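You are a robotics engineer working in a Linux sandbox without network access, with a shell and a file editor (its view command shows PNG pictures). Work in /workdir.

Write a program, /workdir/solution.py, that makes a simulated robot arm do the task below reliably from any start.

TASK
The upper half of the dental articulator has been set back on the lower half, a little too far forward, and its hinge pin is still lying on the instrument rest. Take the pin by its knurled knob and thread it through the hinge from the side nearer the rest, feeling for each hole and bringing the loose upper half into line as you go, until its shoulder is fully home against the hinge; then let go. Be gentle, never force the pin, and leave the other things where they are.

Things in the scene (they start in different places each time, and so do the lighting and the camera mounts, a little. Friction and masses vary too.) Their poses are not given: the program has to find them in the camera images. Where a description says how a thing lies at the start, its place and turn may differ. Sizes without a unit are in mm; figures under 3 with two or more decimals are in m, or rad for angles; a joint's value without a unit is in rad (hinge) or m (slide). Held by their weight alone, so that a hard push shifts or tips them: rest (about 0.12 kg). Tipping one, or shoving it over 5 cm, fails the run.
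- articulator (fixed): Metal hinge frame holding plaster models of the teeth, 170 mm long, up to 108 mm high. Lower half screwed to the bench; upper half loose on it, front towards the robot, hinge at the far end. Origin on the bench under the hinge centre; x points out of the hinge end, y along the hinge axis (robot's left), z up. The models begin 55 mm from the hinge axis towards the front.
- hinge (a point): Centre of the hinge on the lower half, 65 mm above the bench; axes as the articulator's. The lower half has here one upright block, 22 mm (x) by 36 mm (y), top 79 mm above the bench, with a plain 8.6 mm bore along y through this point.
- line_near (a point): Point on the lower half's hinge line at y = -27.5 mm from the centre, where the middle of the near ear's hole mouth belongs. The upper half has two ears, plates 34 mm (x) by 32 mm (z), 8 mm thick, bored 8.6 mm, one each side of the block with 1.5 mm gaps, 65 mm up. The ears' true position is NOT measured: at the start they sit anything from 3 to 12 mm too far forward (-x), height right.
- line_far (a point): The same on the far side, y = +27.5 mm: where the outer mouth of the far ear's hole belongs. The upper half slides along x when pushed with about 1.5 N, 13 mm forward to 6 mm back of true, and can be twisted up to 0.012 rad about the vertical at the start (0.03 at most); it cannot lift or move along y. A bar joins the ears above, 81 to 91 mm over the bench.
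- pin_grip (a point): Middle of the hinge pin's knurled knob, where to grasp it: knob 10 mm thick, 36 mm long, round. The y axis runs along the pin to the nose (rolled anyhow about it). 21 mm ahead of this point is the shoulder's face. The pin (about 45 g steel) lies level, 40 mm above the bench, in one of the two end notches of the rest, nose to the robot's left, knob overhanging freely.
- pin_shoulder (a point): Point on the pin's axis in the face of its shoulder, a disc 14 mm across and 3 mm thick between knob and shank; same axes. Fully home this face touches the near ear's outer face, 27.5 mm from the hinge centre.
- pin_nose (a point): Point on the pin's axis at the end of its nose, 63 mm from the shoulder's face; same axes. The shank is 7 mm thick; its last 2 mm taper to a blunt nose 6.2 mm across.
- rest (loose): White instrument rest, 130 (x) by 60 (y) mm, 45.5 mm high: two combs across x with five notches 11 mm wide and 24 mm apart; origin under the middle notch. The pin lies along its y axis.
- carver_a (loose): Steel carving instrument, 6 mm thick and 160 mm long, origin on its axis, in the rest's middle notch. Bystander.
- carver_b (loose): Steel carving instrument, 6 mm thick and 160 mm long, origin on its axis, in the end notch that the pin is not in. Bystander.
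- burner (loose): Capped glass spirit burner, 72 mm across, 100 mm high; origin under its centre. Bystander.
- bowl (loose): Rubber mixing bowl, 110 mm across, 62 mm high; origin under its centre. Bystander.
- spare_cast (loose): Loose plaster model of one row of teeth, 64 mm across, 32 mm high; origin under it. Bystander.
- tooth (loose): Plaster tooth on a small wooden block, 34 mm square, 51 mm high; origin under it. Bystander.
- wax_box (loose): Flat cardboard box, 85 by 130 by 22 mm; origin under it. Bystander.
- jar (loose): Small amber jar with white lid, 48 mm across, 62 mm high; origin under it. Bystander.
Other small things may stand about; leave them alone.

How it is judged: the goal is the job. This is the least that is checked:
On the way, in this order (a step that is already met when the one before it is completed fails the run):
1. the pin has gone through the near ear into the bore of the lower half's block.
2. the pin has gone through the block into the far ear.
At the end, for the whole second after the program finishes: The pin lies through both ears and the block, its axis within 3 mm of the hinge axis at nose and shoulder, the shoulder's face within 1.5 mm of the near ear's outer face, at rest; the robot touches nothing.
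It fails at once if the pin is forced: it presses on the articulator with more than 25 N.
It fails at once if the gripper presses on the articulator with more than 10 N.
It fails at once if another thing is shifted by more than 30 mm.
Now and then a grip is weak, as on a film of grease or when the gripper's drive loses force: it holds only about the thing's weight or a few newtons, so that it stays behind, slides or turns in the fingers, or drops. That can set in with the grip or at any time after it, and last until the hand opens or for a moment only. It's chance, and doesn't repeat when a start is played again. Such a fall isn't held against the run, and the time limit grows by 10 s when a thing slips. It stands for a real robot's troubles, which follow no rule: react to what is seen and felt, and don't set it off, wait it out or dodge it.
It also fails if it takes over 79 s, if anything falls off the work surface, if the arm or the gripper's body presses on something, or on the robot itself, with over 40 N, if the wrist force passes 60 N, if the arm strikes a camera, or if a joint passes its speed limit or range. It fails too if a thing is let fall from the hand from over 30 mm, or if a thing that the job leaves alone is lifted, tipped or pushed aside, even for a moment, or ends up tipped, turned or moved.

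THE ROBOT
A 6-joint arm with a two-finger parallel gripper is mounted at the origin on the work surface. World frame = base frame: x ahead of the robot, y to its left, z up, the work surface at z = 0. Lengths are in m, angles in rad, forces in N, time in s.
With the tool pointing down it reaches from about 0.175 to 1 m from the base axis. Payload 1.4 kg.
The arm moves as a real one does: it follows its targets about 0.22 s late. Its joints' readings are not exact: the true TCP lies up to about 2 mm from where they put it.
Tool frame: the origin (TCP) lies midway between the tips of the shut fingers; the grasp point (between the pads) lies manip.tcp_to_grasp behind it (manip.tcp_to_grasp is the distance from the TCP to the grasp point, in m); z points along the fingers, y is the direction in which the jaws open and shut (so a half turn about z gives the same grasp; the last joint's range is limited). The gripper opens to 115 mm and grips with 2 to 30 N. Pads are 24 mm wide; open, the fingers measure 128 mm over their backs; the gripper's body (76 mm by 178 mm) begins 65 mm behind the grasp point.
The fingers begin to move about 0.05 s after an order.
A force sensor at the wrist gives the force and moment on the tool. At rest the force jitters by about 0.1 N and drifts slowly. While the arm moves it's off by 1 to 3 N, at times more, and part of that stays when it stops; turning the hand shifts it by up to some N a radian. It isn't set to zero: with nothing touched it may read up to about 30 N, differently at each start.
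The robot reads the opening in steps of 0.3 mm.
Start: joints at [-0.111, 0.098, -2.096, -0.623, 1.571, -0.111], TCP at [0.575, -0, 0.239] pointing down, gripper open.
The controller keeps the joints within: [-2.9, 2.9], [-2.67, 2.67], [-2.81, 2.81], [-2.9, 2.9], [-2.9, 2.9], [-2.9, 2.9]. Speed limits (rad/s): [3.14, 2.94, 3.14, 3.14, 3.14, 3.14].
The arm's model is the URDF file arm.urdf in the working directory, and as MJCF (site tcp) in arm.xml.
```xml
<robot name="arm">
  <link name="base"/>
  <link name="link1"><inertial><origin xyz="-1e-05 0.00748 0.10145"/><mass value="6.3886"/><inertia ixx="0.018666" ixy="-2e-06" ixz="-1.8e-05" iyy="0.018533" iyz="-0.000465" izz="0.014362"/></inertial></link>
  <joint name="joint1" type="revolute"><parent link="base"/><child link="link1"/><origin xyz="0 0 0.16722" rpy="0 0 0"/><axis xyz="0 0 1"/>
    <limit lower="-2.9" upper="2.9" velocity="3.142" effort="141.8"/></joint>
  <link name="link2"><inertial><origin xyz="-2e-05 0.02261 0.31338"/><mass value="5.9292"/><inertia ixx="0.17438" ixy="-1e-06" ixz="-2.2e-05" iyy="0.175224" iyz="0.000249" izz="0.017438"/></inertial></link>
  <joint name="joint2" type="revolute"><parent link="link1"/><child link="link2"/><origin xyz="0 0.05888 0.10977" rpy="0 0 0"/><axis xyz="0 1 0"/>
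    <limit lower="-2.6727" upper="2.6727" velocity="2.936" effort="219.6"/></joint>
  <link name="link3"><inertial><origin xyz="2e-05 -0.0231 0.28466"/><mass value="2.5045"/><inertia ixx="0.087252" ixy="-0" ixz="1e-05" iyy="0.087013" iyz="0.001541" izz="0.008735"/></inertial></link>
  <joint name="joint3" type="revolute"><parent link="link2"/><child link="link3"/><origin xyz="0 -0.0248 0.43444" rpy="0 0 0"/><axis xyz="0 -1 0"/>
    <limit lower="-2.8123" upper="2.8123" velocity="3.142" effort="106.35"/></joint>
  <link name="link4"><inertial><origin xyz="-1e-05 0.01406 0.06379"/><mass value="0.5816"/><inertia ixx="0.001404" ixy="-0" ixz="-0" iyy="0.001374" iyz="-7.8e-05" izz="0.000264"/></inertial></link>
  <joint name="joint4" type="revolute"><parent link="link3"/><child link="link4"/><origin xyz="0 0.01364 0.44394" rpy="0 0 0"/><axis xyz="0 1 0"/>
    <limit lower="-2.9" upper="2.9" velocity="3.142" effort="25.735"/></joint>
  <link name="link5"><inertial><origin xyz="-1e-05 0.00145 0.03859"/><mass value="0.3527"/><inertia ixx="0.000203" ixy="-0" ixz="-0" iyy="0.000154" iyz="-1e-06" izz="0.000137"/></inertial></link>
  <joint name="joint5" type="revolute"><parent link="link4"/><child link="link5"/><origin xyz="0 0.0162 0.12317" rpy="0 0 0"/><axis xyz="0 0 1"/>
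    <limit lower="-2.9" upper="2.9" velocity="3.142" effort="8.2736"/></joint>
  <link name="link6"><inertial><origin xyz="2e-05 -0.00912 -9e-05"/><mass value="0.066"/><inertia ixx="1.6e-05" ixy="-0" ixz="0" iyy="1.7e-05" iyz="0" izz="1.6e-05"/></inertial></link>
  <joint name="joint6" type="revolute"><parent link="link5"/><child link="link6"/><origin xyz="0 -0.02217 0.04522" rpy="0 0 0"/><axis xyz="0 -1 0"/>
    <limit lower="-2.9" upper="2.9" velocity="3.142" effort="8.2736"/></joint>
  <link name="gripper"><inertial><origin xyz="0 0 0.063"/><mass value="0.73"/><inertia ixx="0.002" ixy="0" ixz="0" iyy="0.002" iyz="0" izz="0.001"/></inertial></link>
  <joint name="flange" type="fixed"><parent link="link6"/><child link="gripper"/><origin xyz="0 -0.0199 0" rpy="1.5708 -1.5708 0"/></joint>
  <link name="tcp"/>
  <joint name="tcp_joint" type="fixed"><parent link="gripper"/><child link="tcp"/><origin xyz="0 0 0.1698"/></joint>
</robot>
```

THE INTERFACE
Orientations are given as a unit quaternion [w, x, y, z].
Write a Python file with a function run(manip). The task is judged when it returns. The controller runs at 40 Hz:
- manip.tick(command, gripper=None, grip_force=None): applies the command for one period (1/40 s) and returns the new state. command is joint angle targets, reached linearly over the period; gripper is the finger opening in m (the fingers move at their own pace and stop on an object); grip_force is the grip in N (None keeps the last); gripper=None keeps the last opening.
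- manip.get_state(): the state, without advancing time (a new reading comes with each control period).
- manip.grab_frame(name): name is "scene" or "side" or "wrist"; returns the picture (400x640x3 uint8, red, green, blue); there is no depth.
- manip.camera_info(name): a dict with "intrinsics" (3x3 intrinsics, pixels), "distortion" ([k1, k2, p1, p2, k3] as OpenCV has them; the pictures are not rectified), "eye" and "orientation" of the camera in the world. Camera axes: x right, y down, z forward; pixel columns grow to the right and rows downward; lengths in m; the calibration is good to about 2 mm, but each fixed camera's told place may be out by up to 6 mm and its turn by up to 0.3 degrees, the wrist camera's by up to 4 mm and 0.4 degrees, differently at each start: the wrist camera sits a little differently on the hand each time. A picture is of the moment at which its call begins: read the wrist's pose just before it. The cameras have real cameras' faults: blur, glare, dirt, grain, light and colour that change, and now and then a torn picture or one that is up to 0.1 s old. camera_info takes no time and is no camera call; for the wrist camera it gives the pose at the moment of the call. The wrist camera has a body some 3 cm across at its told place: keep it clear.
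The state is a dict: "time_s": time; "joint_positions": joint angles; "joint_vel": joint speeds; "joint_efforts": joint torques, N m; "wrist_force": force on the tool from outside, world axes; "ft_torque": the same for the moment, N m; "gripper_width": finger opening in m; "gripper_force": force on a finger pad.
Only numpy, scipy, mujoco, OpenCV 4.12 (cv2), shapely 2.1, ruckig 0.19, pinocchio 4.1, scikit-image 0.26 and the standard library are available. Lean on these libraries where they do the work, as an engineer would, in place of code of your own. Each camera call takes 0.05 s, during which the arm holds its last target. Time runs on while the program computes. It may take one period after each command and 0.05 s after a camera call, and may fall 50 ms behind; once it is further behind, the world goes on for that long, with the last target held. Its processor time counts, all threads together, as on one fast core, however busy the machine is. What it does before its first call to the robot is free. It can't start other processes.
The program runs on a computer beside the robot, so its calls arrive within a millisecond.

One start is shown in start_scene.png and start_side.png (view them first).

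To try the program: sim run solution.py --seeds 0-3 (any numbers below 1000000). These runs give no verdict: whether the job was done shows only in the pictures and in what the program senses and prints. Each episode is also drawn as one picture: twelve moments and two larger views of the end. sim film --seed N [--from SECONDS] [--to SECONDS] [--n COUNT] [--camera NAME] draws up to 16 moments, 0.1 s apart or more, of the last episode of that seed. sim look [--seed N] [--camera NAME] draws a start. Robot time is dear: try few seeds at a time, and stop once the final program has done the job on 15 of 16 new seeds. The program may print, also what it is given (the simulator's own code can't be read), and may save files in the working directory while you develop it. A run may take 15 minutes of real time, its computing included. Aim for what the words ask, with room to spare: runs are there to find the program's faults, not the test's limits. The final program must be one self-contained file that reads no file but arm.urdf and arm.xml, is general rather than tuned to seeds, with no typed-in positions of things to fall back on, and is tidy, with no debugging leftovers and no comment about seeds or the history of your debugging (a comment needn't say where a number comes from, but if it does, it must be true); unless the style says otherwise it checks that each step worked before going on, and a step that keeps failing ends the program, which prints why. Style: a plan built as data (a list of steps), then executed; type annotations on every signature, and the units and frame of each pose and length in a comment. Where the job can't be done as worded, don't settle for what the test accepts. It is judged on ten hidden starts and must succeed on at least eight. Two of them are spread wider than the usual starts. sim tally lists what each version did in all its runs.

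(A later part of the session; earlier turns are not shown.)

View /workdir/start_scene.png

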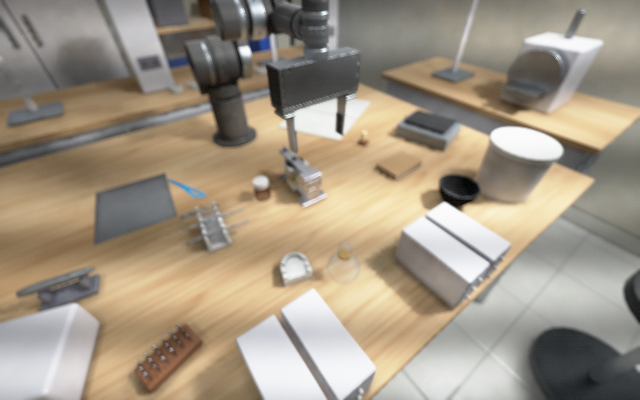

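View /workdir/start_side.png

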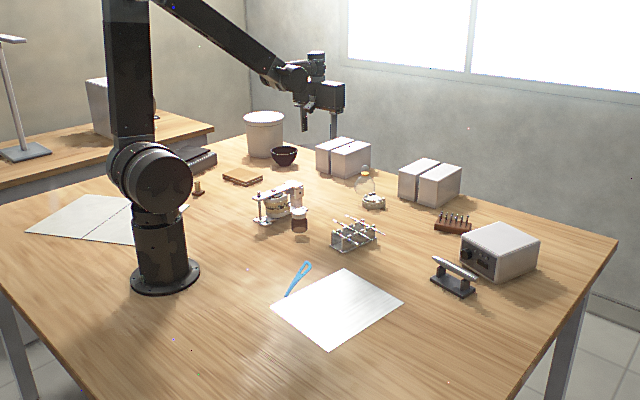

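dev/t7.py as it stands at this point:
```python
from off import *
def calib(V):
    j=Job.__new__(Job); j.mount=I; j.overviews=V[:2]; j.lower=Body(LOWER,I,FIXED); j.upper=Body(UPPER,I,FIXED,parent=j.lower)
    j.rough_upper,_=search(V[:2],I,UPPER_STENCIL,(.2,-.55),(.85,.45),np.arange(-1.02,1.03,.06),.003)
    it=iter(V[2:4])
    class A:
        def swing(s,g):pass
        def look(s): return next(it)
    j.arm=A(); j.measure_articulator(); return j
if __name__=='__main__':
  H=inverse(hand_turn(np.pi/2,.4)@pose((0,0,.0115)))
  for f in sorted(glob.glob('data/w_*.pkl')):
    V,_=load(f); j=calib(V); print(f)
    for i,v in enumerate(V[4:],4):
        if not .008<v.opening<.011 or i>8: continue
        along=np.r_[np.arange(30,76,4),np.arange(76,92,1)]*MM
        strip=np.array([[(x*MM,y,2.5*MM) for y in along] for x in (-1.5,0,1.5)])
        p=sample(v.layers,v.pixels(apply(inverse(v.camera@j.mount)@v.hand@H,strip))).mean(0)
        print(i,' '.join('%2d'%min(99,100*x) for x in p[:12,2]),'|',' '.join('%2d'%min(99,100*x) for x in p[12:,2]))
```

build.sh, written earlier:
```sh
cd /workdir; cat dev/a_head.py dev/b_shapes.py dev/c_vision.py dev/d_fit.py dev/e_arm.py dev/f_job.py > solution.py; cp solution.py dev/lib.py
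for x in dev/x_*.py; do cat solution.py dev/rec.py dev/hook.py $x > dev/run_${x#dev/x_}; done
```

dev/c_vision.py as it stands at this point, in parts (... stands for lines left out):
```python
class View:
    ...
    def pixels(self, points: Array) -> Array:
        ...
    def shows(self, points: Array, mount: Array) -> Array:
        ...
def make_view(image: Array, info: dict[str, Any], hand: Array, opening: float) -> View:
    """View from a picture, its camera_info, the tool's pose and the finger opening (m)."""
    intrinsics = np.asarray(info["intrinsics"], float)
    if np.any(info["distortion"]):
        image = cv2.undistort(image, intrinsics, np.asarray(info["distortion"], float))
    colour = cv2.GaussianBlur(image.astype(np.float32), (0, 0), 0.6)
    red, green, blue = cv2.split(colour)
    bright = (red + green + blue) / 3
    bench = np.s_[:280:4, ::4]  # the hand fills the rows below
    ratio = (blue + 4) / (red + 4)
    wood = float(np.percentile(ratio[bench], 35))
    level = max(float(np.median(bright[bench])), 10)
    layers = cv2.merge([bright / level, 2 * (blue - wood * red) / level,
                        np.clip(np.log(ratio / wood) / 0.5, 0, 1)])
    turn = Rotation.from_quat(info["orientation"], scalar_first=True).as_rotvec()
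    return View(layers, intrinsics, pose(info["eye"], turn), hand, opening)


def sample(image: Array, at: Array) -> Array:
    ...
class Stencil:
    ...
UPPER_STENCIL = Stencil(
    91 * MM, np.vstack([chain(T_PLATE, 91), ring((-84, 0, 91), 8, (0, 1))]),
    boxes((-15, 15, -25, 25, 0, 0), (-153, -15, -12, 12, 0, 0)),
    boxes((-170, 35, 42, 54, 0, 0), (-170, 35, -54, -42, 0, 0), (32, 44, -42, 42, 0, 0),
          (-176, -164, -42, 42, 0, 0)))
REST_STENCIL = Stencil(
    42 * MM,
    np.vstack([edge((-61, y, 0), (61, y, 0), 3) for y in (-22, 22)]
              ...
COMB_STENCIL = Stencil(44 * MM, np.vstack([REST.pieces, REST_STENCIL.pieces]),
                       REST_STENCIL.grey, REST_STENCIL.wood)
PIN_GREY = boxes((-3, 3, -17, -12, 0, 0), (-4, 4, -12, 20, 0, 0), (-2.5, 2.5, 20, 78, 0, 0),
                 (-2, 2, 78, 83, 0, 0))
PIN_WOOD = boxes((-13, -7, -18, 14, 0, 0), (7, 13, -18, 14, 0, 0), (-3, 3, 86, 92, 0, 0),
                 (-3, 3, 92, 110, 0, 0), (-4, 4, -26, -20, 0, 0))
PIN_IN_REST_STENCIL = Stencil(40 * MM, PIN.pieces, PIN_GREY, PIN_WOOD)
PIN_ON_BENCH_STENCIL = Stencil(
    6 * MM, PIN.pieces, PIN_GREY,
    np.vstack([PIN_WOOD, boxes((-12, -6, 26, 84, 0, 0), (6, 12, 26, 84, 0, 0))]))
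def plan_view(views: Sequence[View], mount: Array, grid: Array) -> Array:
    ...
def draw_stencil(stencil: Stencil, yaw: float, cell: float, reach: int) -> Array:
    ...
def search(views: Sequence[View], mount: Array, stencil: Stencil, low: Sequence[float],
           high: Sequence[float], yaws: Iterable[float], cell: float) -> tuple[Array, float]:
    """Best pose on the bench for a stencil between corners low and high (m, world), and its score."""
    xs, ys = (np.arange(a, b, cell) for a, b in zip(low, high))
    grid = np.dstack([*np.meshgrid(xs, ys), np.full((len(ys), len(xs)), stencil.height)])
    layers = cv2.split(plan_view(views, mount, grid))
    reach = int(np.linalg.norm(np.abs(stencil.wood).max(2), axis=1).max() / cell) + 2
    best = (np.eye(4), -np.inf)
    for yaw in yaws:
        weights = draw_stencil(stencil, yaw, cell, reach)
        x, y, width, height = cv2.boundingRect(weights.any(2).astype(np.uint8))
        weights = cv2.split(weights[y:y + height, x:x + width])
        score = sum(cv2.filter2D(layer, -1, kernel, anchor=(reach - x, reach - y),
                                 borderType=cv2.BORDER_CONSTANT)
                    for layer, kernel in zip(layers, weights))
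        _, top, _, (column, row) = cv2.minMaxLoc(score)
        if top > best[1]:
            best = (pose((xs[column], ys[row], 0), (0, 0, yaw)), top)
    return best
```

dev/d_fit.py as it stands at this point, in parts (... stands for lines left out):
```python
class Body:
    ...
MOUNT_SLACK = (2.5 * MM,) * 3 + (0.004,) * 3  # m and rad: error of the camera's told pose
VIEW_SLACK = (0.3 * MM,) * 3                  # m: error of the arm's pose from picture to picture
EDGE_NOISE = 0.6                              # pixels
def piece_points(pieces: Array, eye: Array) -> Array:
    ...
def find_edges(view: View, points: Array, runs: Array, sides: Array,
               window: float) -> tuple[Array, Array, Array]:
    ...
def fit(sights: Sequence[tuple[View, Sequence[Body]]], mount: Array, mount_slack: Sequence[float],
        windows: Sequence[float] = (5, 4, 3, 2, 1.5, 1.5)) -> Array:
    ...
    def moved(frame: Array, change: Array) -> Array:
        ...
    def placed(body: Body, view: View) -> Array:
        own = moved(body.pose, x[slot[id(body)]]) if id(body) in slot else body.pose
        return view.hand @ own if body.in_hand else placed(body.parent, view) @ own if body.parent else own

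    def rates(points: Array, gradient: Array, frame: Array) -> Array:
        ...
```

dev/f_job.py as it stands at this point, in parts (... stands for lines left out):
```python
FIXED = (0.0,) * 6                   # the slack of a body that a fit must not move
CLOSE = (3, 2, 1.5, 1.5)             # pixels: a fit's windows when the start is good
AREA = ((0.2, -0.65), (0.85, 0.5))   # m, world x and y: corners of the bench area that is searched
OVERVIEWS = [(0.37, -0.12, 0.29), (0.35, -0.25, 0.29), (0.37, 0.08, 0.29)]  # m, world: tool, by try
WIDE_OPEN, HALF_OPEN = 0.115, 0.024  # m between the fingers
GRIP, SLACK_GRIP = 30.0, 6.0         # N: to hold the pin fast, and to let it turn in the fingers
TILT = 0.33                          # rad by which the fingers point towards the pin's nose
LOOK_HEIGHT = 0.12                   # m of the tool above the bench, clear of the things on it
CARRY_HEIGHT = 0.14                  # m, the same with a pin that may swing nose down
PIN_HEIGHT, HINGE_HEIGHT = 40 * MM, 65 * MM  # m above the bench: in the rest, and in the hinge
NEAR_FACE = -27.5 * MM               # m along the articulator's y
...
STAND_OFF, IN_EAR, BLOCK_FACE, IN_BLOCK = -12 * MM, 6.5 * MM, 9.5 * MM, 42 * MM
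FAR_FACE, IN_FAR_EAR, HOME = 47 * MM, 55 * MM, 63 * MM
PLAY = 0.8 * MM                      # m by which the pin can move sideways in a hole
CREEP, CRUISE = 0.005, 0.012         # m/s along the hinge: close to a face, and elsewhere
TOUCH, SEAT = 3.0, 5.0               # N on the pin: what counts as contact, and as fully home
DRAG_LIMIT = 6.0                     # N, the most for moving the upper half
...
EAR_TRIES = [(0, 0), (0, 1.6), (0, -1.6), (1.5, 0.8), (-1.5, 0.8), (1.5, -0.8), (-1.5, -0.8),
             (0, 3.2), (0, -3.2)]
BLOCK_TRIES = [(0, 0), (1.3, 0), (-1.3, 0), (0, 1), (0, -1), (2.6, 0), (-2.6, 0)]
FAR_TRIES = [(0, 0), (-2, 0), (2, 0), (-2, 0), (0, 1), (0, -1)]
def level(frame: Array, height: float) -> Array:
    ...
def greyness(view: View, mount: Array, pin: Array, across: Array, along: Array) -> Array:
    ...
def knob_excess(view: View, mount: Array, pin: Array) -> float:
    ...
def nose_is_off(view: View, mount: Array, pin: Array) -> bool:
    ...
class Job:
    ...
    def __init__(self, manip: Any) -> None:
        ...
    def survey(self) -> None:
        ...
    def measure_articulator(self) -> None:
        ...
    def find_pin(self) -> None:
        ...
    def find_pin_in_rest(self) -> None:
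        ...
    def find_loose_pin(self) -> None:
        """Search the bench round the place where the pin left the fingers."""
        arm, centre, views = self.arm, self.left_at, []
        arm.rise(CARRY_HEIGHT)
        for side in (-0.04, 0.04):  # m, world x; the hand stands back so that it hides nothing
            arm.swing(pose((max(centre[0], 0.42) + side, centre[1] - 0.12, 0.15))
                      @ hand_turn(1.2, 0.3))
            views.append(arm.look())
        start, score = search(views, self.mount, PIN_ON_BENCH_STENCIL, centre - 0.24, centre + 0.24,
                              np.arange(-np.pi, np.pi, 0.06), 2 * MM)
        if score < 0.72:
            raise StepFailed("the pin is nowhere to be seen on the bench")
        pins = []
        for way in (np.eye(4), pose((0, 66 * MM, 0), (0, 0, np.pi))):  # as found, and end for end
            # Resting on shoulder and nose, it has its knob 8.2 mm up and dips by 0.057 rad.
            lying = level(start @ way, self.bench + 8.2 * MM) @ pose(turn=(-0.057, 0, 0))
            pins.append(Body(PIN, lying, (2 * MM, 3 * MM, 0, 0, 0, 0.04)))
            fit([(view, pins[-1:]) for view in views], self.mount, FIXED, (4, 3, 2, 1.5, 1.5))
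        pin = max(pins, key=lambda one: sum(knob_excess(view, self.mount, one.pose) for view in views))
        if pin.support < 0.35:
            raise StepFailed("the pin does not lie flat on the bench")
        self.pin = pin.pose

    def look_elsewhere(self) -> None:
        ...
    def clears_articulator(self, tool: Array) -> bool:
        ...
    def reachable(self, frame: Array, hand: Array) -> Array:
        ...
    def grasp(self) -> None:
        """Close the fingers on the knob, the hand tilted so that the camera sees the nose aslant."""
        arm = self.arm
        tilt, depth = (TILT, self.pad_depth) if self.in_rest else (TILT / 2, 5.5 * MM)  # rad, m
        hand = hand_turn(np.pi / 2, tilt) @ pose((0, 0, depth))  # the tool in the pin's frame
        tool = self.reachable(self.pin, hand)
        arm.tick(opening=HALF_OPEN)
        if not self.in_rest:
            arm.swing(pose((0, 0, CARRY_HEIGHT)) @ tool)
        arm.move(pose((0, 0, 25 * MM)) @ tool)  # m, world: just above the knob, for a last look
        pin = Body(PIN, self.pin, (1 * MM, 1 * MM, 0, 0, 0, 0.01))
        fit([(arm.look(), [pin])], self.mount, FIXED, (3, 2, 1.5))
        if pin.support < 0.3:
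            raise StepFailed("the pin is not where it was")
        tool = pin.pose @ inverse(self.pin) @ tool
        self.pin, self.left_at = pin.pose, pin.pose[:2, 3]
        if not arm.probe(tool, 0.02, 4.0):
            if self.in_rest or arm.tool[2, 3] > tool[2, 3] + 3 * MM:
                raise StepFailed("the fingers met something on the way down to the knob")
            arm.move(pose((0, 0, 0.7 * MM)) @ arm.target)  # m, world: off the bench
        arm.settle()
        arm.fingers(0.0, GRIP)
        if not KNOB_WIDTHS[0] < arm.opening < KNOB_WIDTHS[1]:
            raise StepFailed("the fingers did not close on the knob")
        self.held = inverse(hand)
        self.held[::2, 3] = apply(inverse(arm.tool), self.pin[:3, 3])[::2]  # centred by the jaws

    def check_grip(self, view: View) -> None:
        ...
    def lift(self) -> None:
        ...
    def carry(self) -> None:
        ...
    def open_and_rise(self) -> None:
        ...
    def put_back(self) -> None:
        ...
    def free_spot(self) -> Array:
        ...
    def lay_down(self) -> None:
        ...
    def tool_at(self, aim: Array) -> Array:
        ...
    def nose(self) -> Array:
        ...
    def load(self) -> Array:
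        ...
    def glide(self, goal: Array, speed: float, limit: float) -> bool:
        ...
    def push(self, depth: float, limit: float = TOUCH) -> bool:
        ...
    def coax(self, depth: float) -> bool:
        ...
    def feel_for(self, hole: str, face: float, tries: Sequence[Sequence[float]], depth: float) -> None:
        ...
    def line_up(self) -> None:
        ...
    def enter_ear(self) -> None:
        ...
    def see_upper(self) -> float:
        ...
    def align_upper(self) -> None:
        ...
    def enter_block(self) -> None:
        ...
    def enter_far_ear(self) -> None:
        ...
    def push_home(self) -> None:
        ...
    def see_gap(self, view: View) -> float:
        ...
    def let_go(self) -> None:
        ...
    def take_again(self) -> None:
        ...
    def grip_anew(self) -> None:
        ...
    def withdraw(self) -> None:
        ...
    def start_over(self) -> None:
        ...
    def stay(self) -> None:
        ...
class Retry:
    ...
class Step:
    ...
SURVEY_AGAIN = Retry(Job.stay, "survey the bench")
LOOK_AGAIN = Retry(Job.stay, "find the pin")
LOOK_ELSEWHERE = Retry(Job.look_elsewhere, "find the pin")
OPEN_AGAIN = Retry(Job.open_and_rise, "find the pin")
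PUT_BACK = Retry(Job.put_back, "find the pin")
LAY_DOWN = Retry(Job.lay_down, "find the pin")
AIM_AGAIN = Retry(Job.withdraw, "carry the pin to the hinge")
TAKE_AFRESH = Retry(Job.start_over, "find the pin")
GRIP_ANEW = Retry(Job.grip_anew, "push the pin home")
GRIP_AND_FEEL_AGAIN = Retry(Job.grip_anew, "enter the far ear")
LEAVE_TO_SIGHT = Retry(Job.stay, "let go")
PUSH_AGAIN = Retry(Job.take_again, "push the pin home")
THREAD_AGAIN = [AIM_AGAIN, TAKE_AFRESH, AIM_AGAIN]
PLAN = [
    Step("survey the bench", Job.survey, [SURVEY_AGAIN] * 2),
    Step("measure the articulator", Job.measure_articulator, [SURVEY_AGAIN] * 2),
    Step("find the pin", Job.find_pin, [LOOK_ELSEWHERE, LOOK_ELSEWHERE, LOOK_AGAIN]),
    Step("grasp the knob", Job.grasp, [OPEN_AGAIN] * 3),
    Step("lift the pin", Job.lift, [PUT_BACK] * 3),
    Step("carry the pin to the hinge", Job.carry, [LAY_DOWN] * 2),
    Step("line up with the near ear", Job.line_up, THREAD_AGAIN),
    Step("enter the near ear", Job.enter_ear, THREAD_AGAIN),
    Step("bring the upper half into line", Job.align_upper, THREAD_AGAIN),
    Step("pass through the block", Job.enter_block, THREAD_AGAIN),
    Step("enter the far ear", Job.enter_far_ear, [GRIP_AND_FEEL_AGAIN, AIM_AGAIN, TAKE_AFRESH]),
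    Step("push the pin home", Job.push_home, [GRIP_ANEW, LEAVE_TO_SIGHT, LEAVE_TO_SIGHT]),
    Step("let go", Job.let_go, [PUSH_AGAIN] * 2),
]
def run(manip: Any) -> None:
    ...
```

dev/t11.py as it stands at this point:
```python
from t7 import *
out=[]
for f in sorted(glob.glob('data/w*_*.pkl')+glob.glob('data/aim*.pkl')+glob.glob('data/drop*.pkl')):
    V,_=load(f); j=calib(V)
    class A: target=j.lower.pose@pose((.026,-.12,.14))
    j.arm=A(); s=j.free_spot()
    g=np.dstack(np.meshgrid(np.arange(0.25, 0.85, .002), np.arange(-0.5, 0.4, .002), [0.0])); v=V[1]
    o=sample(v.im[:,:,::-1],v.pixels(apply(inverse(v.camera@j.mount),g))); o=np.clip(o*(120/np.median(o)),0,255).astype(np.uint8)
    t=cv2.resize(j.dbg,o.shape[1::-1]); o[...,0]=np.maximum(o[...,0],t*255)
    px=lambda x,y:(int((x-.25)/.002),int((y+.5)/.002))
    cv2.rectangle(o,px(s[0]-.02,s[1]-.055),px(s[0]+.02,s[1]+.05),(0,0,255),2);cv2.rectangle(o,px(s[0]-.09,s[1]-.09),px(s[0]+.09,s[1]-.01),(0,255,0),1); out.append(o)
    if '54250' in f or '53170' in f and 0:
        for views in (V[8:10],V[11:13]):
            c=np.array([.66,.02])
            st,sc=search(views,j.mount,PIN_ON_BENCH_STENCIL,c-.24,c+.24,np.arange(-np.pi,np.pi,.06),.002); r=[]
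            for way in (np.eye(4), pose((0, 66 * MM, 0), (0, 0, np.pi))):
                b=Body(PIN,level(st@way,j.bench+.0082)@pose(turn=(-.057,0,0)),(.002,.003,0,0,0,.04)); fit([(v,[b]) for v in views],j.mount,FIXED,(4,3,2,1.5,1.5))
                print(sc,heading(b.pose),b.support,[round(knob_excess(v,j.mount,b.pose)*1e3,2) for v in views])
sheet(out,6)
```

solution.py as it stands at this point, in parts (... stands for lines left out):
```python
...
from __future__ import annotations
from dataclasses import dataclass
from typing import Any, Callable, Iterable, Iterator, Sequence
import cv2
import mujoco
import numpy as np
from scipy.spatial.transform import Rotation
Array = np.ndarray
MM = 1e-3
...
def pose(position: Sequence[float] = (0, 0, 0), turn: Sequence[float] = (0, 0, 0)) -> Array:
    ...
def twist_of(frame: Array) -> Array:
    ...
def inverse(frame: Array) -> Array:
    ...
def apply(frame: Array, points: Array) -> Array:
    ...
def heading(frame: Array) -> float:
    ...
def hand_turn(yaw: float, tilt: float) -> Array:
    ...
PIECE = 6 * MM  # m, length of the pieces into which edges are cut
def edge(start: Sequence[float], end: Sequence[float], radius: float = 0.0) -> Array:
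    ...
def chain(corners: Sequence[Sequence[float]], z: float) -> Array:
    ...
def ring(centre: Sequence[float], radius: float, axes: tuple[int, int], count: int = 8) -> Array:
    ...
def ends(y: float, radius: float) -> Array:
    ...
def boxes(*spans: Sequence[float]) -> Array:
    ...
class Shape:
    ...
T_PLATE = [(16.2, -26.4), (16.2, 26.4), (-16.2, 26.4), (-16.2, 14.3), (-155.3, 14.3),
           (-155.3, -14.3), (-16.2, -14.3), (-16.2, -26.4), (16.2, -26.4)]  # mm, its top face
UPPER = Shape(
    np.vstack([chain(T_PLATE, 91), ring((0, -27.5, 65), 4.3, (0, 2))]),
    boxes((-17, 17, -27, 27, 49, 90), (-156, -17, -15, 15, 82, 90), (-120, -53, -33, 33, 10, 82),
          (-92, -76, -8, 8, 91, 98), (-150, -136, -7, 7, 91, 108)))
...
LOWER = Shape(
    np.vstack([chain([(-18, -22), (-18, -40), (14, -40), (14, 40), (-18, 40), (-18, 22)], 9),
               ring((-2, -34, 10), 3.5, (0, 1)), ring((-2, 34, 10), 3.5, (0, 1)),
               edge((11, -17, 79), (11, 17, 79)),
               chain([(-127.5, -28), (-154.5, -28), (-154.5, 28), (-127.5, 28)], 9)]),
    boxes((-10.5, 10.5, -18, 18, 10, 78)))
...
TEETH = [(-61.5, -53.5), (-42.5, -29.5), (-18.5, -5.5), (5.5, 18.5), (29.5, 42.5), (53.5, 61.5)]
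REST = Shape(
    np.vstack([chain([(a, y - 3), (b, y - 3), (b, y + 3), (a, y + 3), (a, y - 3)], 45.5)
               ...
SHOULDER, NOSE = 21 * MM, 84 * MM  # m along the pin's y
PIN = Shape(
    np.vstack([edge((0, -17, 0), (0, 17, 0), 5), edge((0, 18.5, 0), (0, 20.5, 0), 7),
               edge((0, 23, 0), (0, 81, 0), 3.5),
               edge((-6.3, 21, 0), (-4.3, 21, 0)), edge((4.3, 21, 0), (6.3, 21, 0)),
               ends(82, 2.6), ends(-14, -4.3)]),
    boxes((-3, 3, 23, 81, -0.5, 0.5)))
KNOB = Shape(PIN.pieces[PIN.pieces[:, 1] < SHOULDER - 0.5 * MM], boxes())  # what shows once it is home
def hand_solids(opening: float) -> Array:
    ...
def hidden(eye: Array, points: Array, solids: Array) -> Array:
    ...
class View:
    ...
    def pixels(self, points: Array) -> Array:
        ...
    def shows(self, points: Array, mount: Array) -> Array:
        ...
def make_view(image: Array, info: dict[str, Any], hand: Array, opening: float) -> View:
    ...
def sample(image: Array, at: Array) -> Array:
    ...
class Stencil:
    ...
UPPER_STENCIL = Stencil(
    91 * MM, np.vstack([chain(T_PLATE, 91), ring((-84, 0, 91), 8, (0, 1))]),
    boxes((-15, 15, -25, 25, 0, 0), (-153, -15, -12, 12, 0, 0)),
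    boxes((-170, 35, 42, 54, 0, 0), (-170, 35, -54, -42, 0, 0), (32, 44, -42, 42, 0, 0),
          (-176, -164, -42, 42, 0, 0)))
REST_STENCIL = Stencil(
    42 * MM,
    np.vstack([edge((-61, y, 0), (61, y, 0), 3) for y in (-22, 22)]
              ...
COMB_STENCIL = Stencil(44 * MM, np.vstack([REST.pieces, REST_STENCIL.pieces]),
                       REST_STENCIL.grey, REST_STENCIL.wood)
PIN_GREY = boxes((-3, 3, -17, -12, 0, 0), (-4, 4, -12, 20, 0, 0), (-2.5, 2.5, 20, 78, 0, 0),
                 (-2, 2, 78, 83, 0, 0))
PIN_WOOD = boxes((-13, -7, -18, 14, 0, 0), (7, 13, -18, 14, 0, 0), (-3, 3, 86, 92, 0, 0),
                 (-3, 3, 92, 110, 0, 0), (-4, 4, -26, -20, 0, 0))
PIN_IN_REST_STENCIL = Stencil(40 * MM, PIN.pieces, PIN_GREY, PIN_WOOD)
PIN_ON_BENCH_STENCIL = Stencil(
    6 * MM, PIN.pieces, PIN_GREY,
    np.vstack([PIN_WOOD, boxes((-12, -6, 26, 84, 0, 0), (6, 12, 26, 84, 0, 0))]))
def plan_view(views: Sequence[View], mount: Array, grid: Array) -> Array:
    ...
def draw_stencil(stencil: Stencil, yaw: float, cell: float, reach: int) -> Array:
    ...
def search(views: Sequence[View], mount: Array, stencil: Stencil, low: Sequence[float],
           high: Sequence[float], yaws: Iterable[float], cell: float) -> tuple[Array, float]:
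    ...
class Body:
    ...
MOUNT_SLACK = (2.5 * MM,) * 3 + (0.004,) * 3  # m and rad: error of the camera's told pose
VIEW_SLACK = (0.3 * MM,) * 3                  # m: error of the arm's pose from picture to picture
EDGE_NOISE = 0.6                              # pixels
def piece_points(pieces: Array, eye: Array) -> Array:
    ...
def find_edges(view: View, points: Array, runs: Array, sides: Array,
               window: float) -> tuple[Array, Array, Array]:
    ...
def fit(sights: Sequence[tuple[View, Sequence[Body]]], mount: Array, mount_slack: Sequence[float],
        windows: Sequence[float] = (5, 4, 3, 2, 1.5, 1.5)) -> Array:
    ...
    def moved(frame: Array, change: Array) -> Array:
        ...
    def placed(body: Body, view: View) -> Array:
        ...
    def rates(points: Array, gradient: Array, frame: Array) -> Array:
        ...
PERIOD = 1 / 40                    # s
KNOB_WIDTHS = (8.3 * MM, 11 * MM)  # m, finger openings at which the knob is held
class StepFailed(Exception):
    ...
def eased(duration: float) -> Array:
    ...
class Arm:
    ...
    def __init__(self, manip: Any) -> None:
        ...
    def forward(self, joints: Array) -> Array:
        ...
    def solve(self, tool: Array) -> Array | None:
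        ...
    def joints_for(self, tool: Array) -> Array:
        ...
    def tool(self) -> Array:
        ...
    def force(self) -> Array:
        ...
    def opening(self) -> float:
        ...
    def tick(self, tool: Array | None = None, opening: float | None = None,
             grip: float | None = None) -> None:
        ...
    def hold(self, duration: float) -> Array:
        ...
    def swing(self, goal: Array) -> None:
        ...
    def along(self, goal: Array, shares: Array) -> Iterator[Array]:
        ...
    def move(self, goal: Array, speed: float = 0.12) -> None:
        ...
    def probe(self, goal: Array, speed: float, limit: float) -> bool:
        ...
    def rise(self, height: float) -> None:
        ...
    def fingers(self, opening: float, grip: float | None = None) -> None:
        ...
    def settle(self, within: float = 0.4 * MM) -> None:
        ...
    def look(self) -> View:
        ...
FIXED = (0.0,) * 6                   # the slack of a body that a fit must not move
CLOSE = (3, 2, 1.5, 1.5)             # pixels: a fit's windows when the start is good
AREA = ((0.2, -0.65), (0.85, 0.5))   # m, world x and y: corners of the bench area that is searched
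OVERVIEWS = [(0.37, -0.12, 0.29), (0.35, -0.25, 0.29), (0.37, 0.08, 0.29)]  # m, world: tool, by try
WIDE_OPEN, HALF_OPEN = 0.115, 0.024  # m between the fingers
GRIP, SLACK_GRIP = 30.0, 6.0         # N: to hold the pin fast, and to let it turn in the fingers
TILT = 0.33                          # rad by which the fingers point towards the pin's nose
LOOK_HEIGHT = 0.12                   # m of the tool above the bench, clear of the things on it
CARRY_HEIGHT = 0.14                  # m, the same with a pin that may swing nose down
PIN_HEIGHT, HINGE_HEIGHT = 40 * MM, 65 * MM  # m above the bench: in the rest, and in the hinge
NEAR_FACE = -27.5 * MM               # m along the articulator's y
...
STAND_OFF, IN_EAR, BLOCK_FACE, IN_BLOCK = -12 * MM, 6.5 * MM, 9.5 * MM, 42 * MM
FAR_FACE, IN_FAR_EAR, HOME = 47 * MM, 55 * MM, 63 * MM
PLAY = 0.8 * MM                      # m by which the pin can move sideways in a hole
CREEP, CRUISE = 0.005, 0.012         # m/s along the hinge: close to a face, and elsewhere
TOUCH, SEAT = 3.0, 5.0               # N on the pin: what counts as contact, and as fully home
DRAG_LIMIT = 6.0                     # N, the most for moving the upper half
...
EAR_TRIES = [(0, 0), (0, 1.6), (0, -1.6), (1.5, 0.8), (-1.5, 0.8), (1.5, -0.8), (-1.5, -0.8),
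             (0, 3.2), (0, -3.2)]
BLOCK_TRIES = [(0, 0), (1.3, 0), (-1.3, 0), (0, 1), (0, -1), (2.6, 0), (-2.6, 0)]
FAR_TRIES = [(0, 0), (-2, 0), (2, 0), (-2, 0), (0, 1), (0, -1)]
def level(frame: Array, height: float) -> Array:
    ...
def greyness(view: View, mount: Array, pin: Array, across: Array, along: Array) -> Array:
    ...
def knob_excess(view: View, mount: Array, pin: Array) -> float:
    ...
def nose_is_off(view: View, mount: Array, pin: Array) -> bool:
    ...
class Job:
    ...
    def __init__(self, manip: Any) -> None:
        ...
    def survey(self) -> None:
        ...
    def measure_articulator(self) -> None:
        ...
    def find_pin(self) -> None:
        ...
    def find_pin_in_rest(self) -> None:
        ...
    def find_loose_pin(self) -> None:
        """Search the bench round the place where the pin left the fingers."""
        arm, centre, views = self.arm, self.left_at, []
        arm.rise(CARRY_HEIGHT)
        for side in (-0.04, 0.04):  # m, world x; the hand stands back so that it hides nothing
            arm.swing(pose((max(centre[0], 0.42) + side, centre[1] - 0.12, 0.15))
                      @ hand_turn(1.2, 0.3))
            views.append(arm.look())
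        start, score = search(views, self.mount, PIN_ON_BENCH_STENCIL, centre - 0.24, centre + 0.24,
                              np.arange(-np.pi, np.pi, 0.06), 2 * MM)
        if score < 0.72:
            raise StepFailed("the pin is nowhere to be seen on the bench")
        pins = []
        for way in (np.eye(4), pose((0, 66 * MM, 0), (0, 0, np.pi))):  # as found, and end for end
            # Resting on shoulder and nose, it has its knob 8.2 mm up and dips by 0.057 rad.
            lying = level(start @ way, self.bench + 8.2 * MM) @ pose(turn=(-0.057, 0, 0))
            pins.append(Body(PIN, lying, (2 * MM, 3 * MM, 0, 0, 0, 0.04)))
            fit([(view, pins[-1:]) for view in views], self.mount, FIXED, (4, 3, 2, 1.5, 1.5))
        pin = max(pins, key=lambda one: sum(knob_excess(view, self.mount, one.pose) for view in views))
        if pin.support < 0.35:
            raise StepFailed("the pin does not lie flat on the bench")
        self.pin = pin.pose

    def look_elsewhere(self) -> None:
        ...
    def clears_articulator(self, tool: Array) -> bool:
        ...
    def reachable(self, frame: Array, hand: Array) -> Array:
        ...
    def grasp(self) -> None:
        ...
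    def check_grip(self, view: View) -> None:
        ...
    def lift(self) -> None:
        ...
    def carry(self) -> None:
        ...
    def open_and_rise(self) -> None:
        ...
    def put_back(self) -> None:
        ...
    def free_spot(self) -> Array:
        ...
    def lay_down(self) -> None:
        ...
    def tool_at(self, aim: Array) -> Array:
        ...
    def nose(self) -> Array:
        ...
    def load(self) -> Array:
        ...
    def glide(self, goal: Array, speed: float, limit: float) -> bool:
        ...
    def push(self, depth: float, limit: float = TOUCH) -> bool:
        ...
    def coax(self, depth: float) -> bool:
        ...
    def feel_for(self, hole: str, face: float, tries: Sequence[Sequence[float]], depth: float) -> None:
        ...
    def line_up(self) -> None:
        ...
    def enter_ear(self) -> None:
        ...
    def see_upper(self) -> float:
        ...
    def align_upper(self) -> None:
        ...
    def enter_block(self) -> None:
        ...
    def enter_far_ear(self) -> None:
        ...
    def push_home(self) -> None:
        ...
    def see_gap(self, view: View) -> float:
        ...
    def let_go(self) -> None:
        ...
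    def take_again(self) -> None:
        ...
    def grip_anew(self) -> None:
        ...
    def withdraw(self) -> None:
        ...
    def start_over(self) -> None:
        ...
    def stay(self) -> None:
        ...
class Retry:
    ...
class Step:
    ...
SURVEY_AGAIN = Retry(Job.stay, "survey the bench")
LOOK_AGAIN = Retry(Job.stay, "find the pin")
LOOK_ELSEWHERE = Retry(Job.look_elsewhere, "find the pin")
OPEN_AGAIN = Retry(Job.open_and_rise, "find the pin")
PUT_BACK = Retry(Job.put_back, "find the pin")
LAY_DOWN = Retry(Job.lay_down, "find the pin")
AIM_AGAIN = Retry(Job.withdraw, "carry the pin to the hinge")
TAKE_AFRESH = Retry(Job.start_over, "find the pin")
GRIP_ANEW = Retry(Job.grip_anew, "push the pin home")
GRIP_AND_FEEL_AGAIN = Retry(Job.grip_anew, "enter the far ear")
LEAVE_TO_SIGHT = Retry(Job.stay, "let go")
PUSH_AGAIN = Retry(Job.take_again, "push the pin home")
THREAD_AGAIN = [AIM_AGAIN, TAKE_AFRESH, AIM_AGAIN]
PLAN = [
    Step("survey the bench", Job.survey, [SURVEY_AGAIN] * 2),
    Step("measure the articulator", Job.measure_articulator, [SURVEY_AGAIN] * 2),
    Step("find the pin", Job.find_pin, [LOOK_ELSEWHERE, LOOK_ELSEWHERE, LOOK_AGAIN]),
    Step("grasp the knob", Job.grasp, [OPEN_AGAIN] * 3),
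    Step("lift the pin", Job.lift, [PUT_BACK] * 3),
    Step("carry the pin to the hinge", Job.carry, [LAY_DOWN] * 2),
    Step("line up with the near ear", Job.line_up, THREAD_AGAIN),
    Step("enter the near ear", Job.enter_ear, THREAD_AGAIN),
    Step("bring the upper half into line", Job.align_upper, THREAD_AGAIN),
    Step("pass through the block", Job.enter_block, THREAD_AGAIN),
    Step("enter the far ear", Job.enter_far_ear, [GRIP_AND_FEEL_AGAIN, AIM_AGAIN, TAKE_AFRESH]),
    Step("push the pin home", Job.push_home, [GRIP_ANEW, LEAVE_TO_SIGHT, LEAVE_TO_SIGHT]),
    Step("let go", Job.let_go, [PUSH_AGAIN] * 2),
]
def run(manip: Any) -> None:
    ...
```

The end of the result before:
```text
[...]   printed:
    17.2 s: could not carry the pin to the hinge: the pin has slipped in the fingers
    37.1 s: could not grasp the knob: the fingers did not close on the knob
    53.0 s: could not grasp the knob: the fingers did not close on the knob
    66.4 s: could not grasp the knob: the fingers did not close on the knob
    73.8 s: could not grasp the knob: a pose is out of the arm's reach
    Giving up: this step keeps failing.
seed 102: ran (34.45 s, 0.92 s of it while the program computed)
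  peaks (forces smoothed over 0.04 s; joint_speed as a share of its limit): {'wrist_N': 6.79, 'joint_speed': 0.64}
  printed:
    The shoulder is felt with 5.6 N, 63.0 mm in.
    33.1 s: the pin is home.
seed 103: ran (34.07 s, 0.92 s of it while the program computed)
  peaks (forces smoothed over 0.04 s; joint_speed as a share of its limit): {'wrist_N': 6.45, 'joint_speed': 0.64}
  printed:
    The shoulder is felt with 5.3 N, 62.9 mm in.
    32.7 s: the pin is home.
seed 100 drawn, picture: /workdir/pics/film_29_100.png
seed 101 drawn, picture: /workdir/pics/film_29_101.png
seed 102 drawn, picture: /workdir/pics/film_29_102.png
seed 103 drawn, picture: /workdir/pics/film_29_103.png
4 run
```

```bash
cd /workdir; sim film --seed 101 --from 14 --to 38 --n 16 --camera wrist;  sim film --seed 101 --from 18 --to 27 --n 12 --camera scene
```

View /workdir/pics/film_29_101.png

```text
picture: /workdir/pics/part_2_101.png
picture: /workdir/pics/part_3_101.png
```

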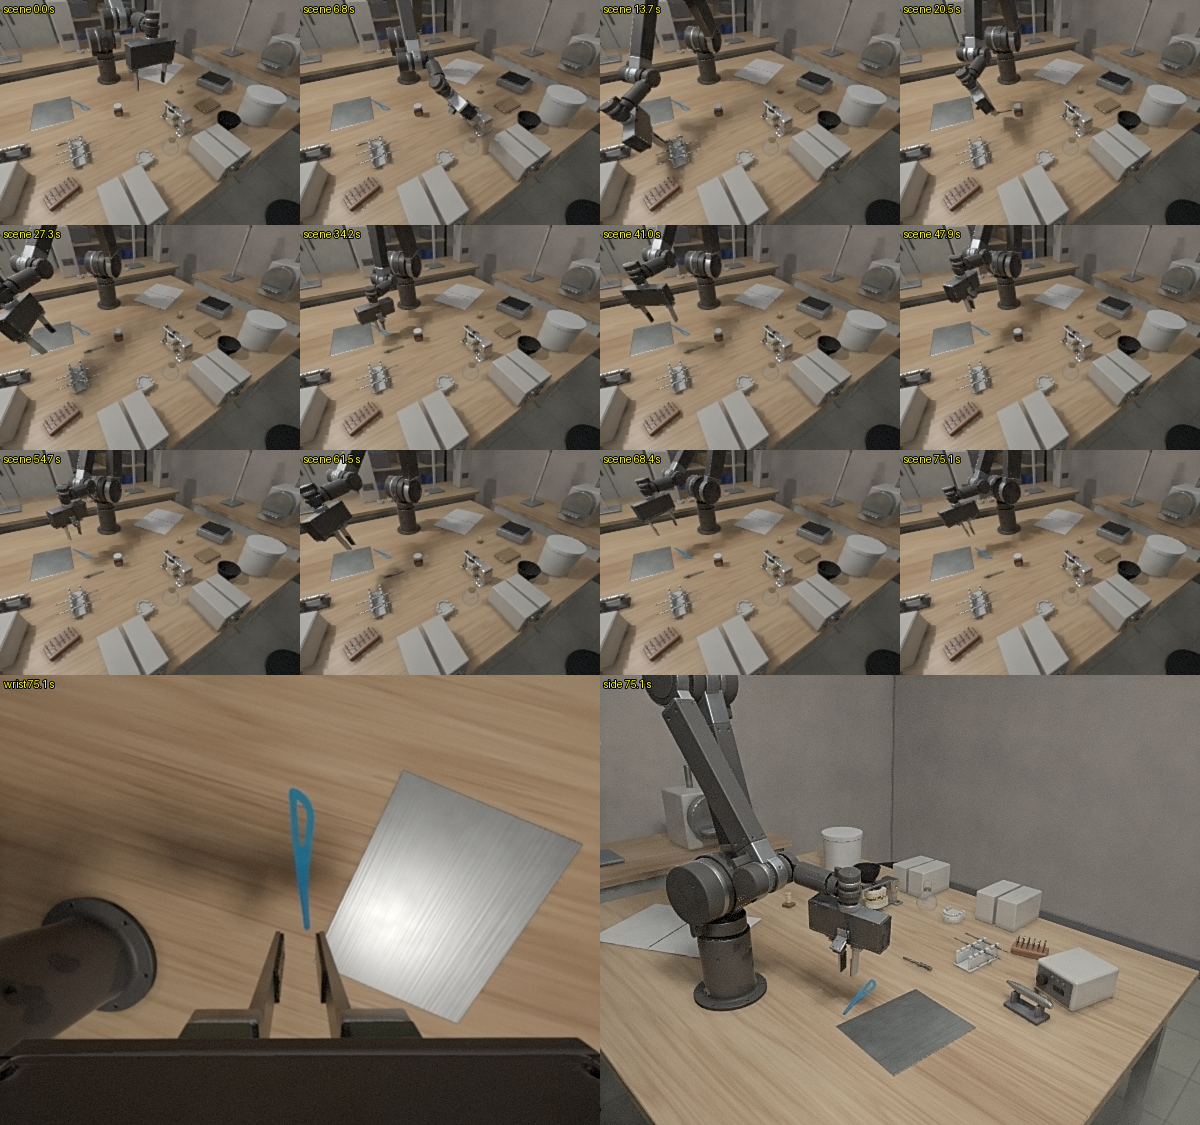

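```bash
cd /workdir; python - <<'E'
def rep(a,b):
    global s
    assert a in s,a
    s=s.replace(a,b)
s=open('dev/c_vision.py').read()
rep('''    layers = cv2.merge([bright / level, 2 * (blue - wood * red) / level,
                        np.clip(np.log(ratio / wood) / 0.5, 0, 1)])
''','''    cool = np.log(ratio / wood)  # 0 on wood, about 0.6 on steel and plaster, more on blue things
    grey = np.clip(np.minimum(cool, 1.6 - cool) / 0.5, 0, 1)
    layers = cv2.merge([bright / level, 2 * (blue - wood * red) / level, grey])
''')
rep('''           high: Sequence[float], yaws: Iterable[float], cell: float) -> tuple[Array, float]:
    """Best pose on the bench for a stencil between corners low and high (m, world), and its score."""''','''           high: Sequence[float], yaws: Iterable[float], cell: float,
           earlier: Sequence[View] = ()) -> tuple[Array, float]:
    """Best pose on the bench for a stencil between corners low and high (m, world), and its score.

    Things that lay in the same place in the earlier views are passed over."""''')
rep('''    layers = cv2.split(plan_view(views, mount, grid))
''','''    plan = plan_view(views, mount, grid)
    if earlier:
        before = plan_view(earlier, mount, grid)
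        old = (before[..., 2] > 0.7) | (np.linalg.norm(before[..., :2], axis=2) > 0.7)
        plan[cv2.dilate(old.astype(np.uint8), np.ones((3, 3))) > 0] = 0
    layers = cv2.split(plan)
''')
open('dev/c_vision.py','w').write(s)
s=open('dev/d_fit.py').read()
rep('''        return view.hand @ own if body.in_hand else placed(body.parent, view) @ own if body.parent else own
''','''        if body.parent:
            return placed(body.parent, view) @ own
        return view.hand @ own if body.in_hand else own
''')
open('dev/d_fit.py','w').write(s)
s=open('dev/f_job.py').read()
rep("np.arange(-np.pi, np.pi, 0.06), 2 * MM)","np.arange(-np.pi, np.pi, 0.06), 2 * MM, self.overviews)")
rep("        self.pin, self.left_at = pin.pose, pin.pose[:2, 3]\n","        self.pin = pin.pose\n")
rep("        self.held = inverse(hand)\n","        self.left_at, self.held = self.pin[:2, 3], inverse(hand)\n")
open('dev/f_job.py','w').write(s)
E
(echo "TAG='weakc';MODE='weak';AT='carry';DELAY=0.8;DUR=.5"; cat dev/inj.txt) > dev/x_weakc.py
bash dev/build.sh; sim run dev/run_weakc.py --seeds 101
cat > dev/t13.py <<'E'
from t7 import *
out=[]
for f in sorted(glob.glob('data/weak*.pkl')+glob.glob('data/drop*.pkl')):
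    V,_=load(f); j=calib(V)
    idx=[i for i in range(5,len(V)-1) if all(v.opening>.1 and abs(v.hand[2,3]-.15)<.003 for v in V[i:i+2])]
    for i in idx:
        views=V[i:i+2]; c=(views[0].hand[:2,3]+views[1].hand[:2,3])/2+[0,.12]; r=[]
        for early in ((),V[:2]):
            P,sc=search(views,j.mount,PIN_ON_BENCH_STENCIL,c-.24,c+.24,np.arange(-np.pi,np.pi,.06),.002,early)
            W=[]
            for v in views:
                w=View(v.layers.copy(),v.intrinsics,v.camera,v.hand,v.opening); u=v.pixels(apply(inverse(v.camera@j.mount)@P,[(0,-.02,.006),(0,.086,.006)])).astype(int)
                cv2.line(w.layers,tuple(u[0]),tuple(u[1]),(1,0,0),16); W.append(w)
            P2,s2=search(W,j.mount,PIN_ON_BENCH_STENCIL,c-.24,c+.24,np.arange(-np.pi,np.pi,.06),.002,early)
            r.append((round(sc,2),P[:2,3],round(s2,2),P2[:2,3]))
        print(f,i,r); out.append(draw(views[0],[Body(PIN,P@pose((0,0,.007)),FIXED)],j.mount,600,330,1,(320,160)))
sheet(out,3)
E
python dev/t13.py
```

View /workdir/pics/m.png

```text
seed 101: ran (55.41 s, 1.91 s of it while the program computed)
  peaks (forces smoothed over 0.04 s; joint_speed as a share of its limit): {'wrist_N': 6.55, 'joint_speed': 0.64}
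  printed:
         search 0.99 [0.68 0.13] 0.00
         search 0.83 [ 0.55 -0.33] -0.06
         search 1.10 [0.68 0.13] 0.05
      [7.2] measure the articulato aim [0. 0. 0.] load  up x-8.44 tw0.5 s0.00 bench -0.83 held y0.00 n84.00 w115.0
         search 0.94 [ 0.56 -0.34] -0.06
         search 0.85 [ 0.5  -0.38] -0.07
         nose: shank 1.00 beyond 0.02 end 82.8
    17.2 s: could not carry the pin to the hinge: the grip is weak
         search 0.81 [ 0.42 -0.2 ] -3.14
         excess -2.18
         excess -1.24
         excess 1.72
         excess 2.27
         nose: shank 0.94 beyond 0.02 end 83.8
         nose: shank 0.88 beyond 0.00 end 83.0
         nose: shank 0.90 beyond 0.67 end 90.0
      [39.1] line up with the near  aim [ -8.31 -12.     0.  ] load [-0.11 -0.08 -0.03] up x-8.25 tw-2.3 s0.79 bench -0.83 held y-1.10 n-1.27 w9.1
      [41.5] enter the near ear     aim [-8.31  6.5   0.  ] load [-0.1   0.04  0.41] up x-8.25 tw-2.3 s0.79 bench -0.83 held y-1.10 n-1.27 w9.1
      [44.3] bring the upper half i aim [0.  6.5 0. ] load [0.31 0.26 0.35] up x-0.00 tw2.9 s0.91 bench -0.83 held y-1.10 n-1.27 w9.1
      [50.0] enter the far ear      aim [ 0. 55.  0.] load [0.39 0.31 0.22] up x-0.00 tw2.9 s0.91 bench -0.83 held y-1.10 n-1.27 w9.1
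         stop at [ 0.   62.93  0.  ] load [-0.95 -5.96  1.04]
    The shoulder is felt with 5.1 N, 62.9 mm in.
      [51.6] push the pin home      aim [ 0.   62.93  0.  ] load [-0.72 -5.15  0.69] up x-0.00 tw2.9 s0.91 bench -0.83 held y-1.10 n-1.27 w9.1
         gap -0.3
    54.1 s: the pin is home.
    saved data/weakc_98751.pkl
seed 101 drawn, picture: /workdir/pics/film_30_101.png
1 run
data/drop_48918.pkl 8 [(0.96, array([ 0.47, -0.33]), 0.46, array([ 0.79, -0.23])), (0.96, array([ 0.47, -0.33]), 0.41, array([ 0.53, -0.04]))]
data/drop_54250.pkl 8 [(1.0, array([0.66, 0.02]), 0.71, array([ 0.82, -0.16])), (1.02, array([0.66, 0.02]), 0.54, array([0.5 , 0.23]))]
data/drop_54250.pkl 11 [(1.03, array([0.67, 0.02]), 0.64, array([0.63, 0.19])), (1.03, array([0.67, 0.02]), 0.62, array([0.5 , 0.21]))]
data/weak_69193.pkl 8 [(1.02, array([ 0.46, -0.32]), 0.77, array([ 0.61, -0.54])), (1.02, array([ 0.46, -0.32]), 0.41, array([ 0.66, -0.4 ]))]
data/weak_69193.pkl 15 [(1.03, array([ 0.46, -0.31]), 0.76, array([ 0.61, -0.54])), (1.03, array([ 0.46, -0.31]), 0.41, array([ 0.65, -0.27]))]
data/weakc_98751.pkl 8 [(0.81, array([ 0.42, -0.2 ]), 0.76, array([ 0.26, -0.23])), (0.81, array([ 0.42, -0.2 ]), 0.5, array([ 0.58, -0.32]))]
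```

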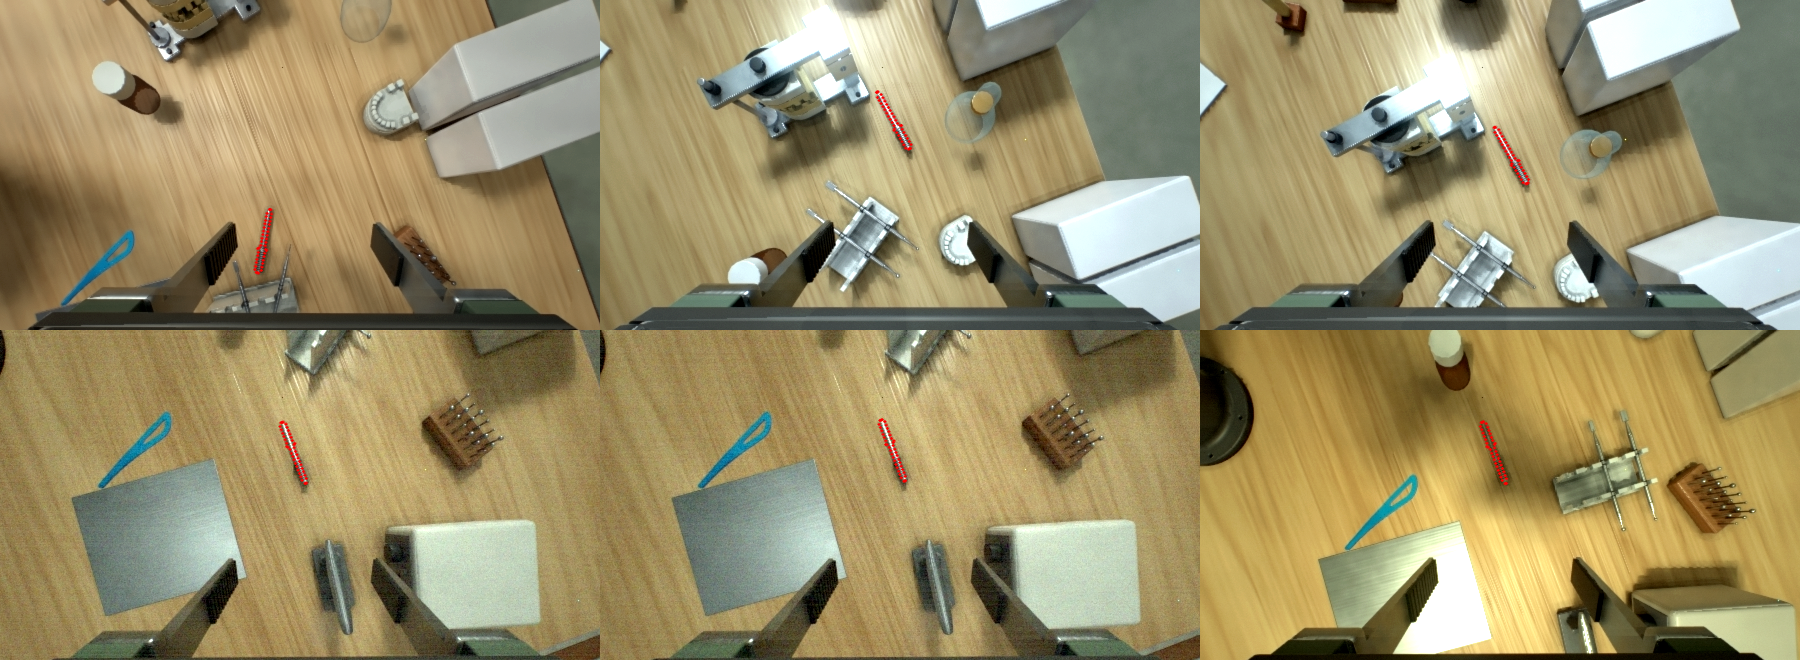

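```bash
cd /workdir; python - <<'E'
s=open('dev/c_vision.py').read()
a='''    cool = np.log(ratio / wood)  # 0 on wood, about 0.6 on steel and plaster, more on blue things
    grey = np.clip(np.minimum(cool, 1.6 - cool) / 0.5, 0, 1)
'''
assert a in s
s=s.replace(a,'''    cool = np.log(ratio / wood)  # 0 on wood, about 0.6 on steel and plaster, more on blue things
    too_blue = max(1.6, 0.8 - np.log(wood))
    grey = np.clip(np.minimum(cool, np.float32(too_blue) - cool) / 0.5, 0, 1)
''')
open('dev/c_vision.py','w').write(s)
s=open('dev/f_job.py').read(); s=s.replace("score < 0.72","score < 0.68"); open('dev/f_job.py','w').write(s)
E
bash dev/build.sh; python dev/t13.py | cut -c1-220; sim run solution.py --seeds 104-107; sim run solution.py --seeds 108-111
```

```text
data/drop_48918.pkl 8 [(0.96, array([ 0.47, -0.33]), 0.46, array([ 0.79, -0.23])), (0.96, array([ 0.47, -0.33]), 0.41, array([ 0.53, -0.04]))]
data/drop_54250.pkl 8 [(1.0, array([0.66, 0.02]), 0.71, array([ 0.82, -0.16])), (1.02, array([0.66, 0.02]), 0.54, array([0.5 , 0.23]))]
data/drop_54250.pkl 11 [(1.03, array([0.67, 0.02]), 0.64, array([0.63, 0.19])), (1.03, array([0.67, 0.02]), 0.62, array([0.5 , 0.21]))]
data/weak_69193.pkl 8 [(1.02, array([ 0.46, -0.32]), 0.77, array([ 0.61, -0.54])), (1.02, array([ 0.46, -0.32]), 0.41, array([ 0.66, -0.4 ]))]
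data/weak_69193.pkl 15 [(1.03, array([ 0.46, -0.31]), 0.76, array([ 0.61, -0.54])), (1.03, array([ 0.46, -0.31]), 0.41, array([ 0.65, -0.27]))]
data/weakc_98751.pkl 8 [(0.81, array([ 0.42, -0.2 ]), 0.76, array([ 0.26, -0.23])), (0.81, array([ 0.42, -0.2 ]), 0.5, array([ 0.58, -0.32]))]
seed 104: ran (13.38 s, 1.26 s of it while the program computed)
  peaks (forces smoothed over 0.04 s; joint_speed as a share of its limit): {'wrist_N': 1.65, 'joint_speed': 0.64}
  printed:
    9.3 s: could not find the pin: the pin is not in an end notch of the rest
    10.3 s: could not find the pin: the pin is not in an end notch of the rest
    11.1 s: could not find the pin: the pin is not in an end notch of the rest
    11.9 s: could not find the pin: the pin is not in an end notch of the rest
    Giving up: this step keeps failing.
seed 105: ran (35.79 s, 0.99 s of it while the program computed)
  peaks (forces smoothed over 0.04 s; joint_speed as a share of its limit): {'wrist_N': 6.12, 'joint_speed': 0.64}
  printed:
    The shoulder is felt with 5.6 N, 63.2 mm in.
    34.4 s: the pin is home.
seed 106: ran (36.11 s, 0.91 s of it while the program computed)
  peaks (forces smoothed over 0.04 s; joint_speed as a share of its limit): {'wrist_N': 6.15, 'joint_speed': 0.63}
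  printed:
    31.4 s: could not push the pin home: the shoulder is not felt
    32.5 s: could not push the pin home: the shoulder is not felt
    34.8 s: the pin is home.
seed 107: stopped at 17.53 s: the force at the wrist passed 60 N (17.53 s, 0.91 s of it while the program computed)
  peaks (forces smoothed over 0.04 s; joint_speed as a share of its limit): {'wrist_N': 60.92, 'joint_speed': 0.64}
seed 104 drawn, picture: /workdir/pics/film_34_104.png
seed 105 drawn, picture: /workdir/pics/film_34_105.png
seed 106 drawn, picture: /workdir/pics/film_34_106.png
seed 107 drawn, picture: /workdir/pics/film_34_107.png
4 run
seed 108: ran (34.52 s, 0.94 s of it while the program computed)
  peaks (forces smoothed over 0.04 s; joint_speed as a share of its limit): {'wrist_N': 5.92, 'joint_speed': 0.64}
  printed:
    The shoulder is felt with 5.5 N, 62.6 mm in.
    33.2 s: the pin is home.
seed 109: ran (35.5 s, 1.0 s of it while the program computed)
  peaks (forces smoothed over 0.04 s; joint_speed as a share of its limit): {'wrist_N': 7.12, 'joint_speed': 0.63}
  printed:
    The shoulder is felt with 5.7 N, 64.3 mm in.
    34.1 s: the pin is home.
seed 110: ran (34.06 s, 0.91 s of it while the program computed)
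  peaks (forces smoothed over 0.04 s; joint_speed as a share of its limit): {'wrist_N': 6.5, 'joint_speed': 0.64}
  printed:
    The shoulder is felt with 5.1 N, 63.5 mm in.
    32.7 s: the pin is home.
seed 111: ran (33.37 s, 0.92 s of it while the program computed)
  peaks (forces smoothed over 0.04 s; joint_speed as a share of its limit): {'wrist_N': 6.43, 'joint_speed': 0.64}
  printed:
    The shoulder is felt with 5.7 N, 63.1 mm in.
    32.0 s: the pin is home.
seed 108 drawn, picture: /workdir/pics/film_38_108.png
seed 109 drawn, picture: /workdir/pics/film_38_109.png
seed 110 drawn, picture: /workdir/pics/film_38_110.png
seed 111 drawn, picture: /workdir/pics/film_38_111.png
4 run
```

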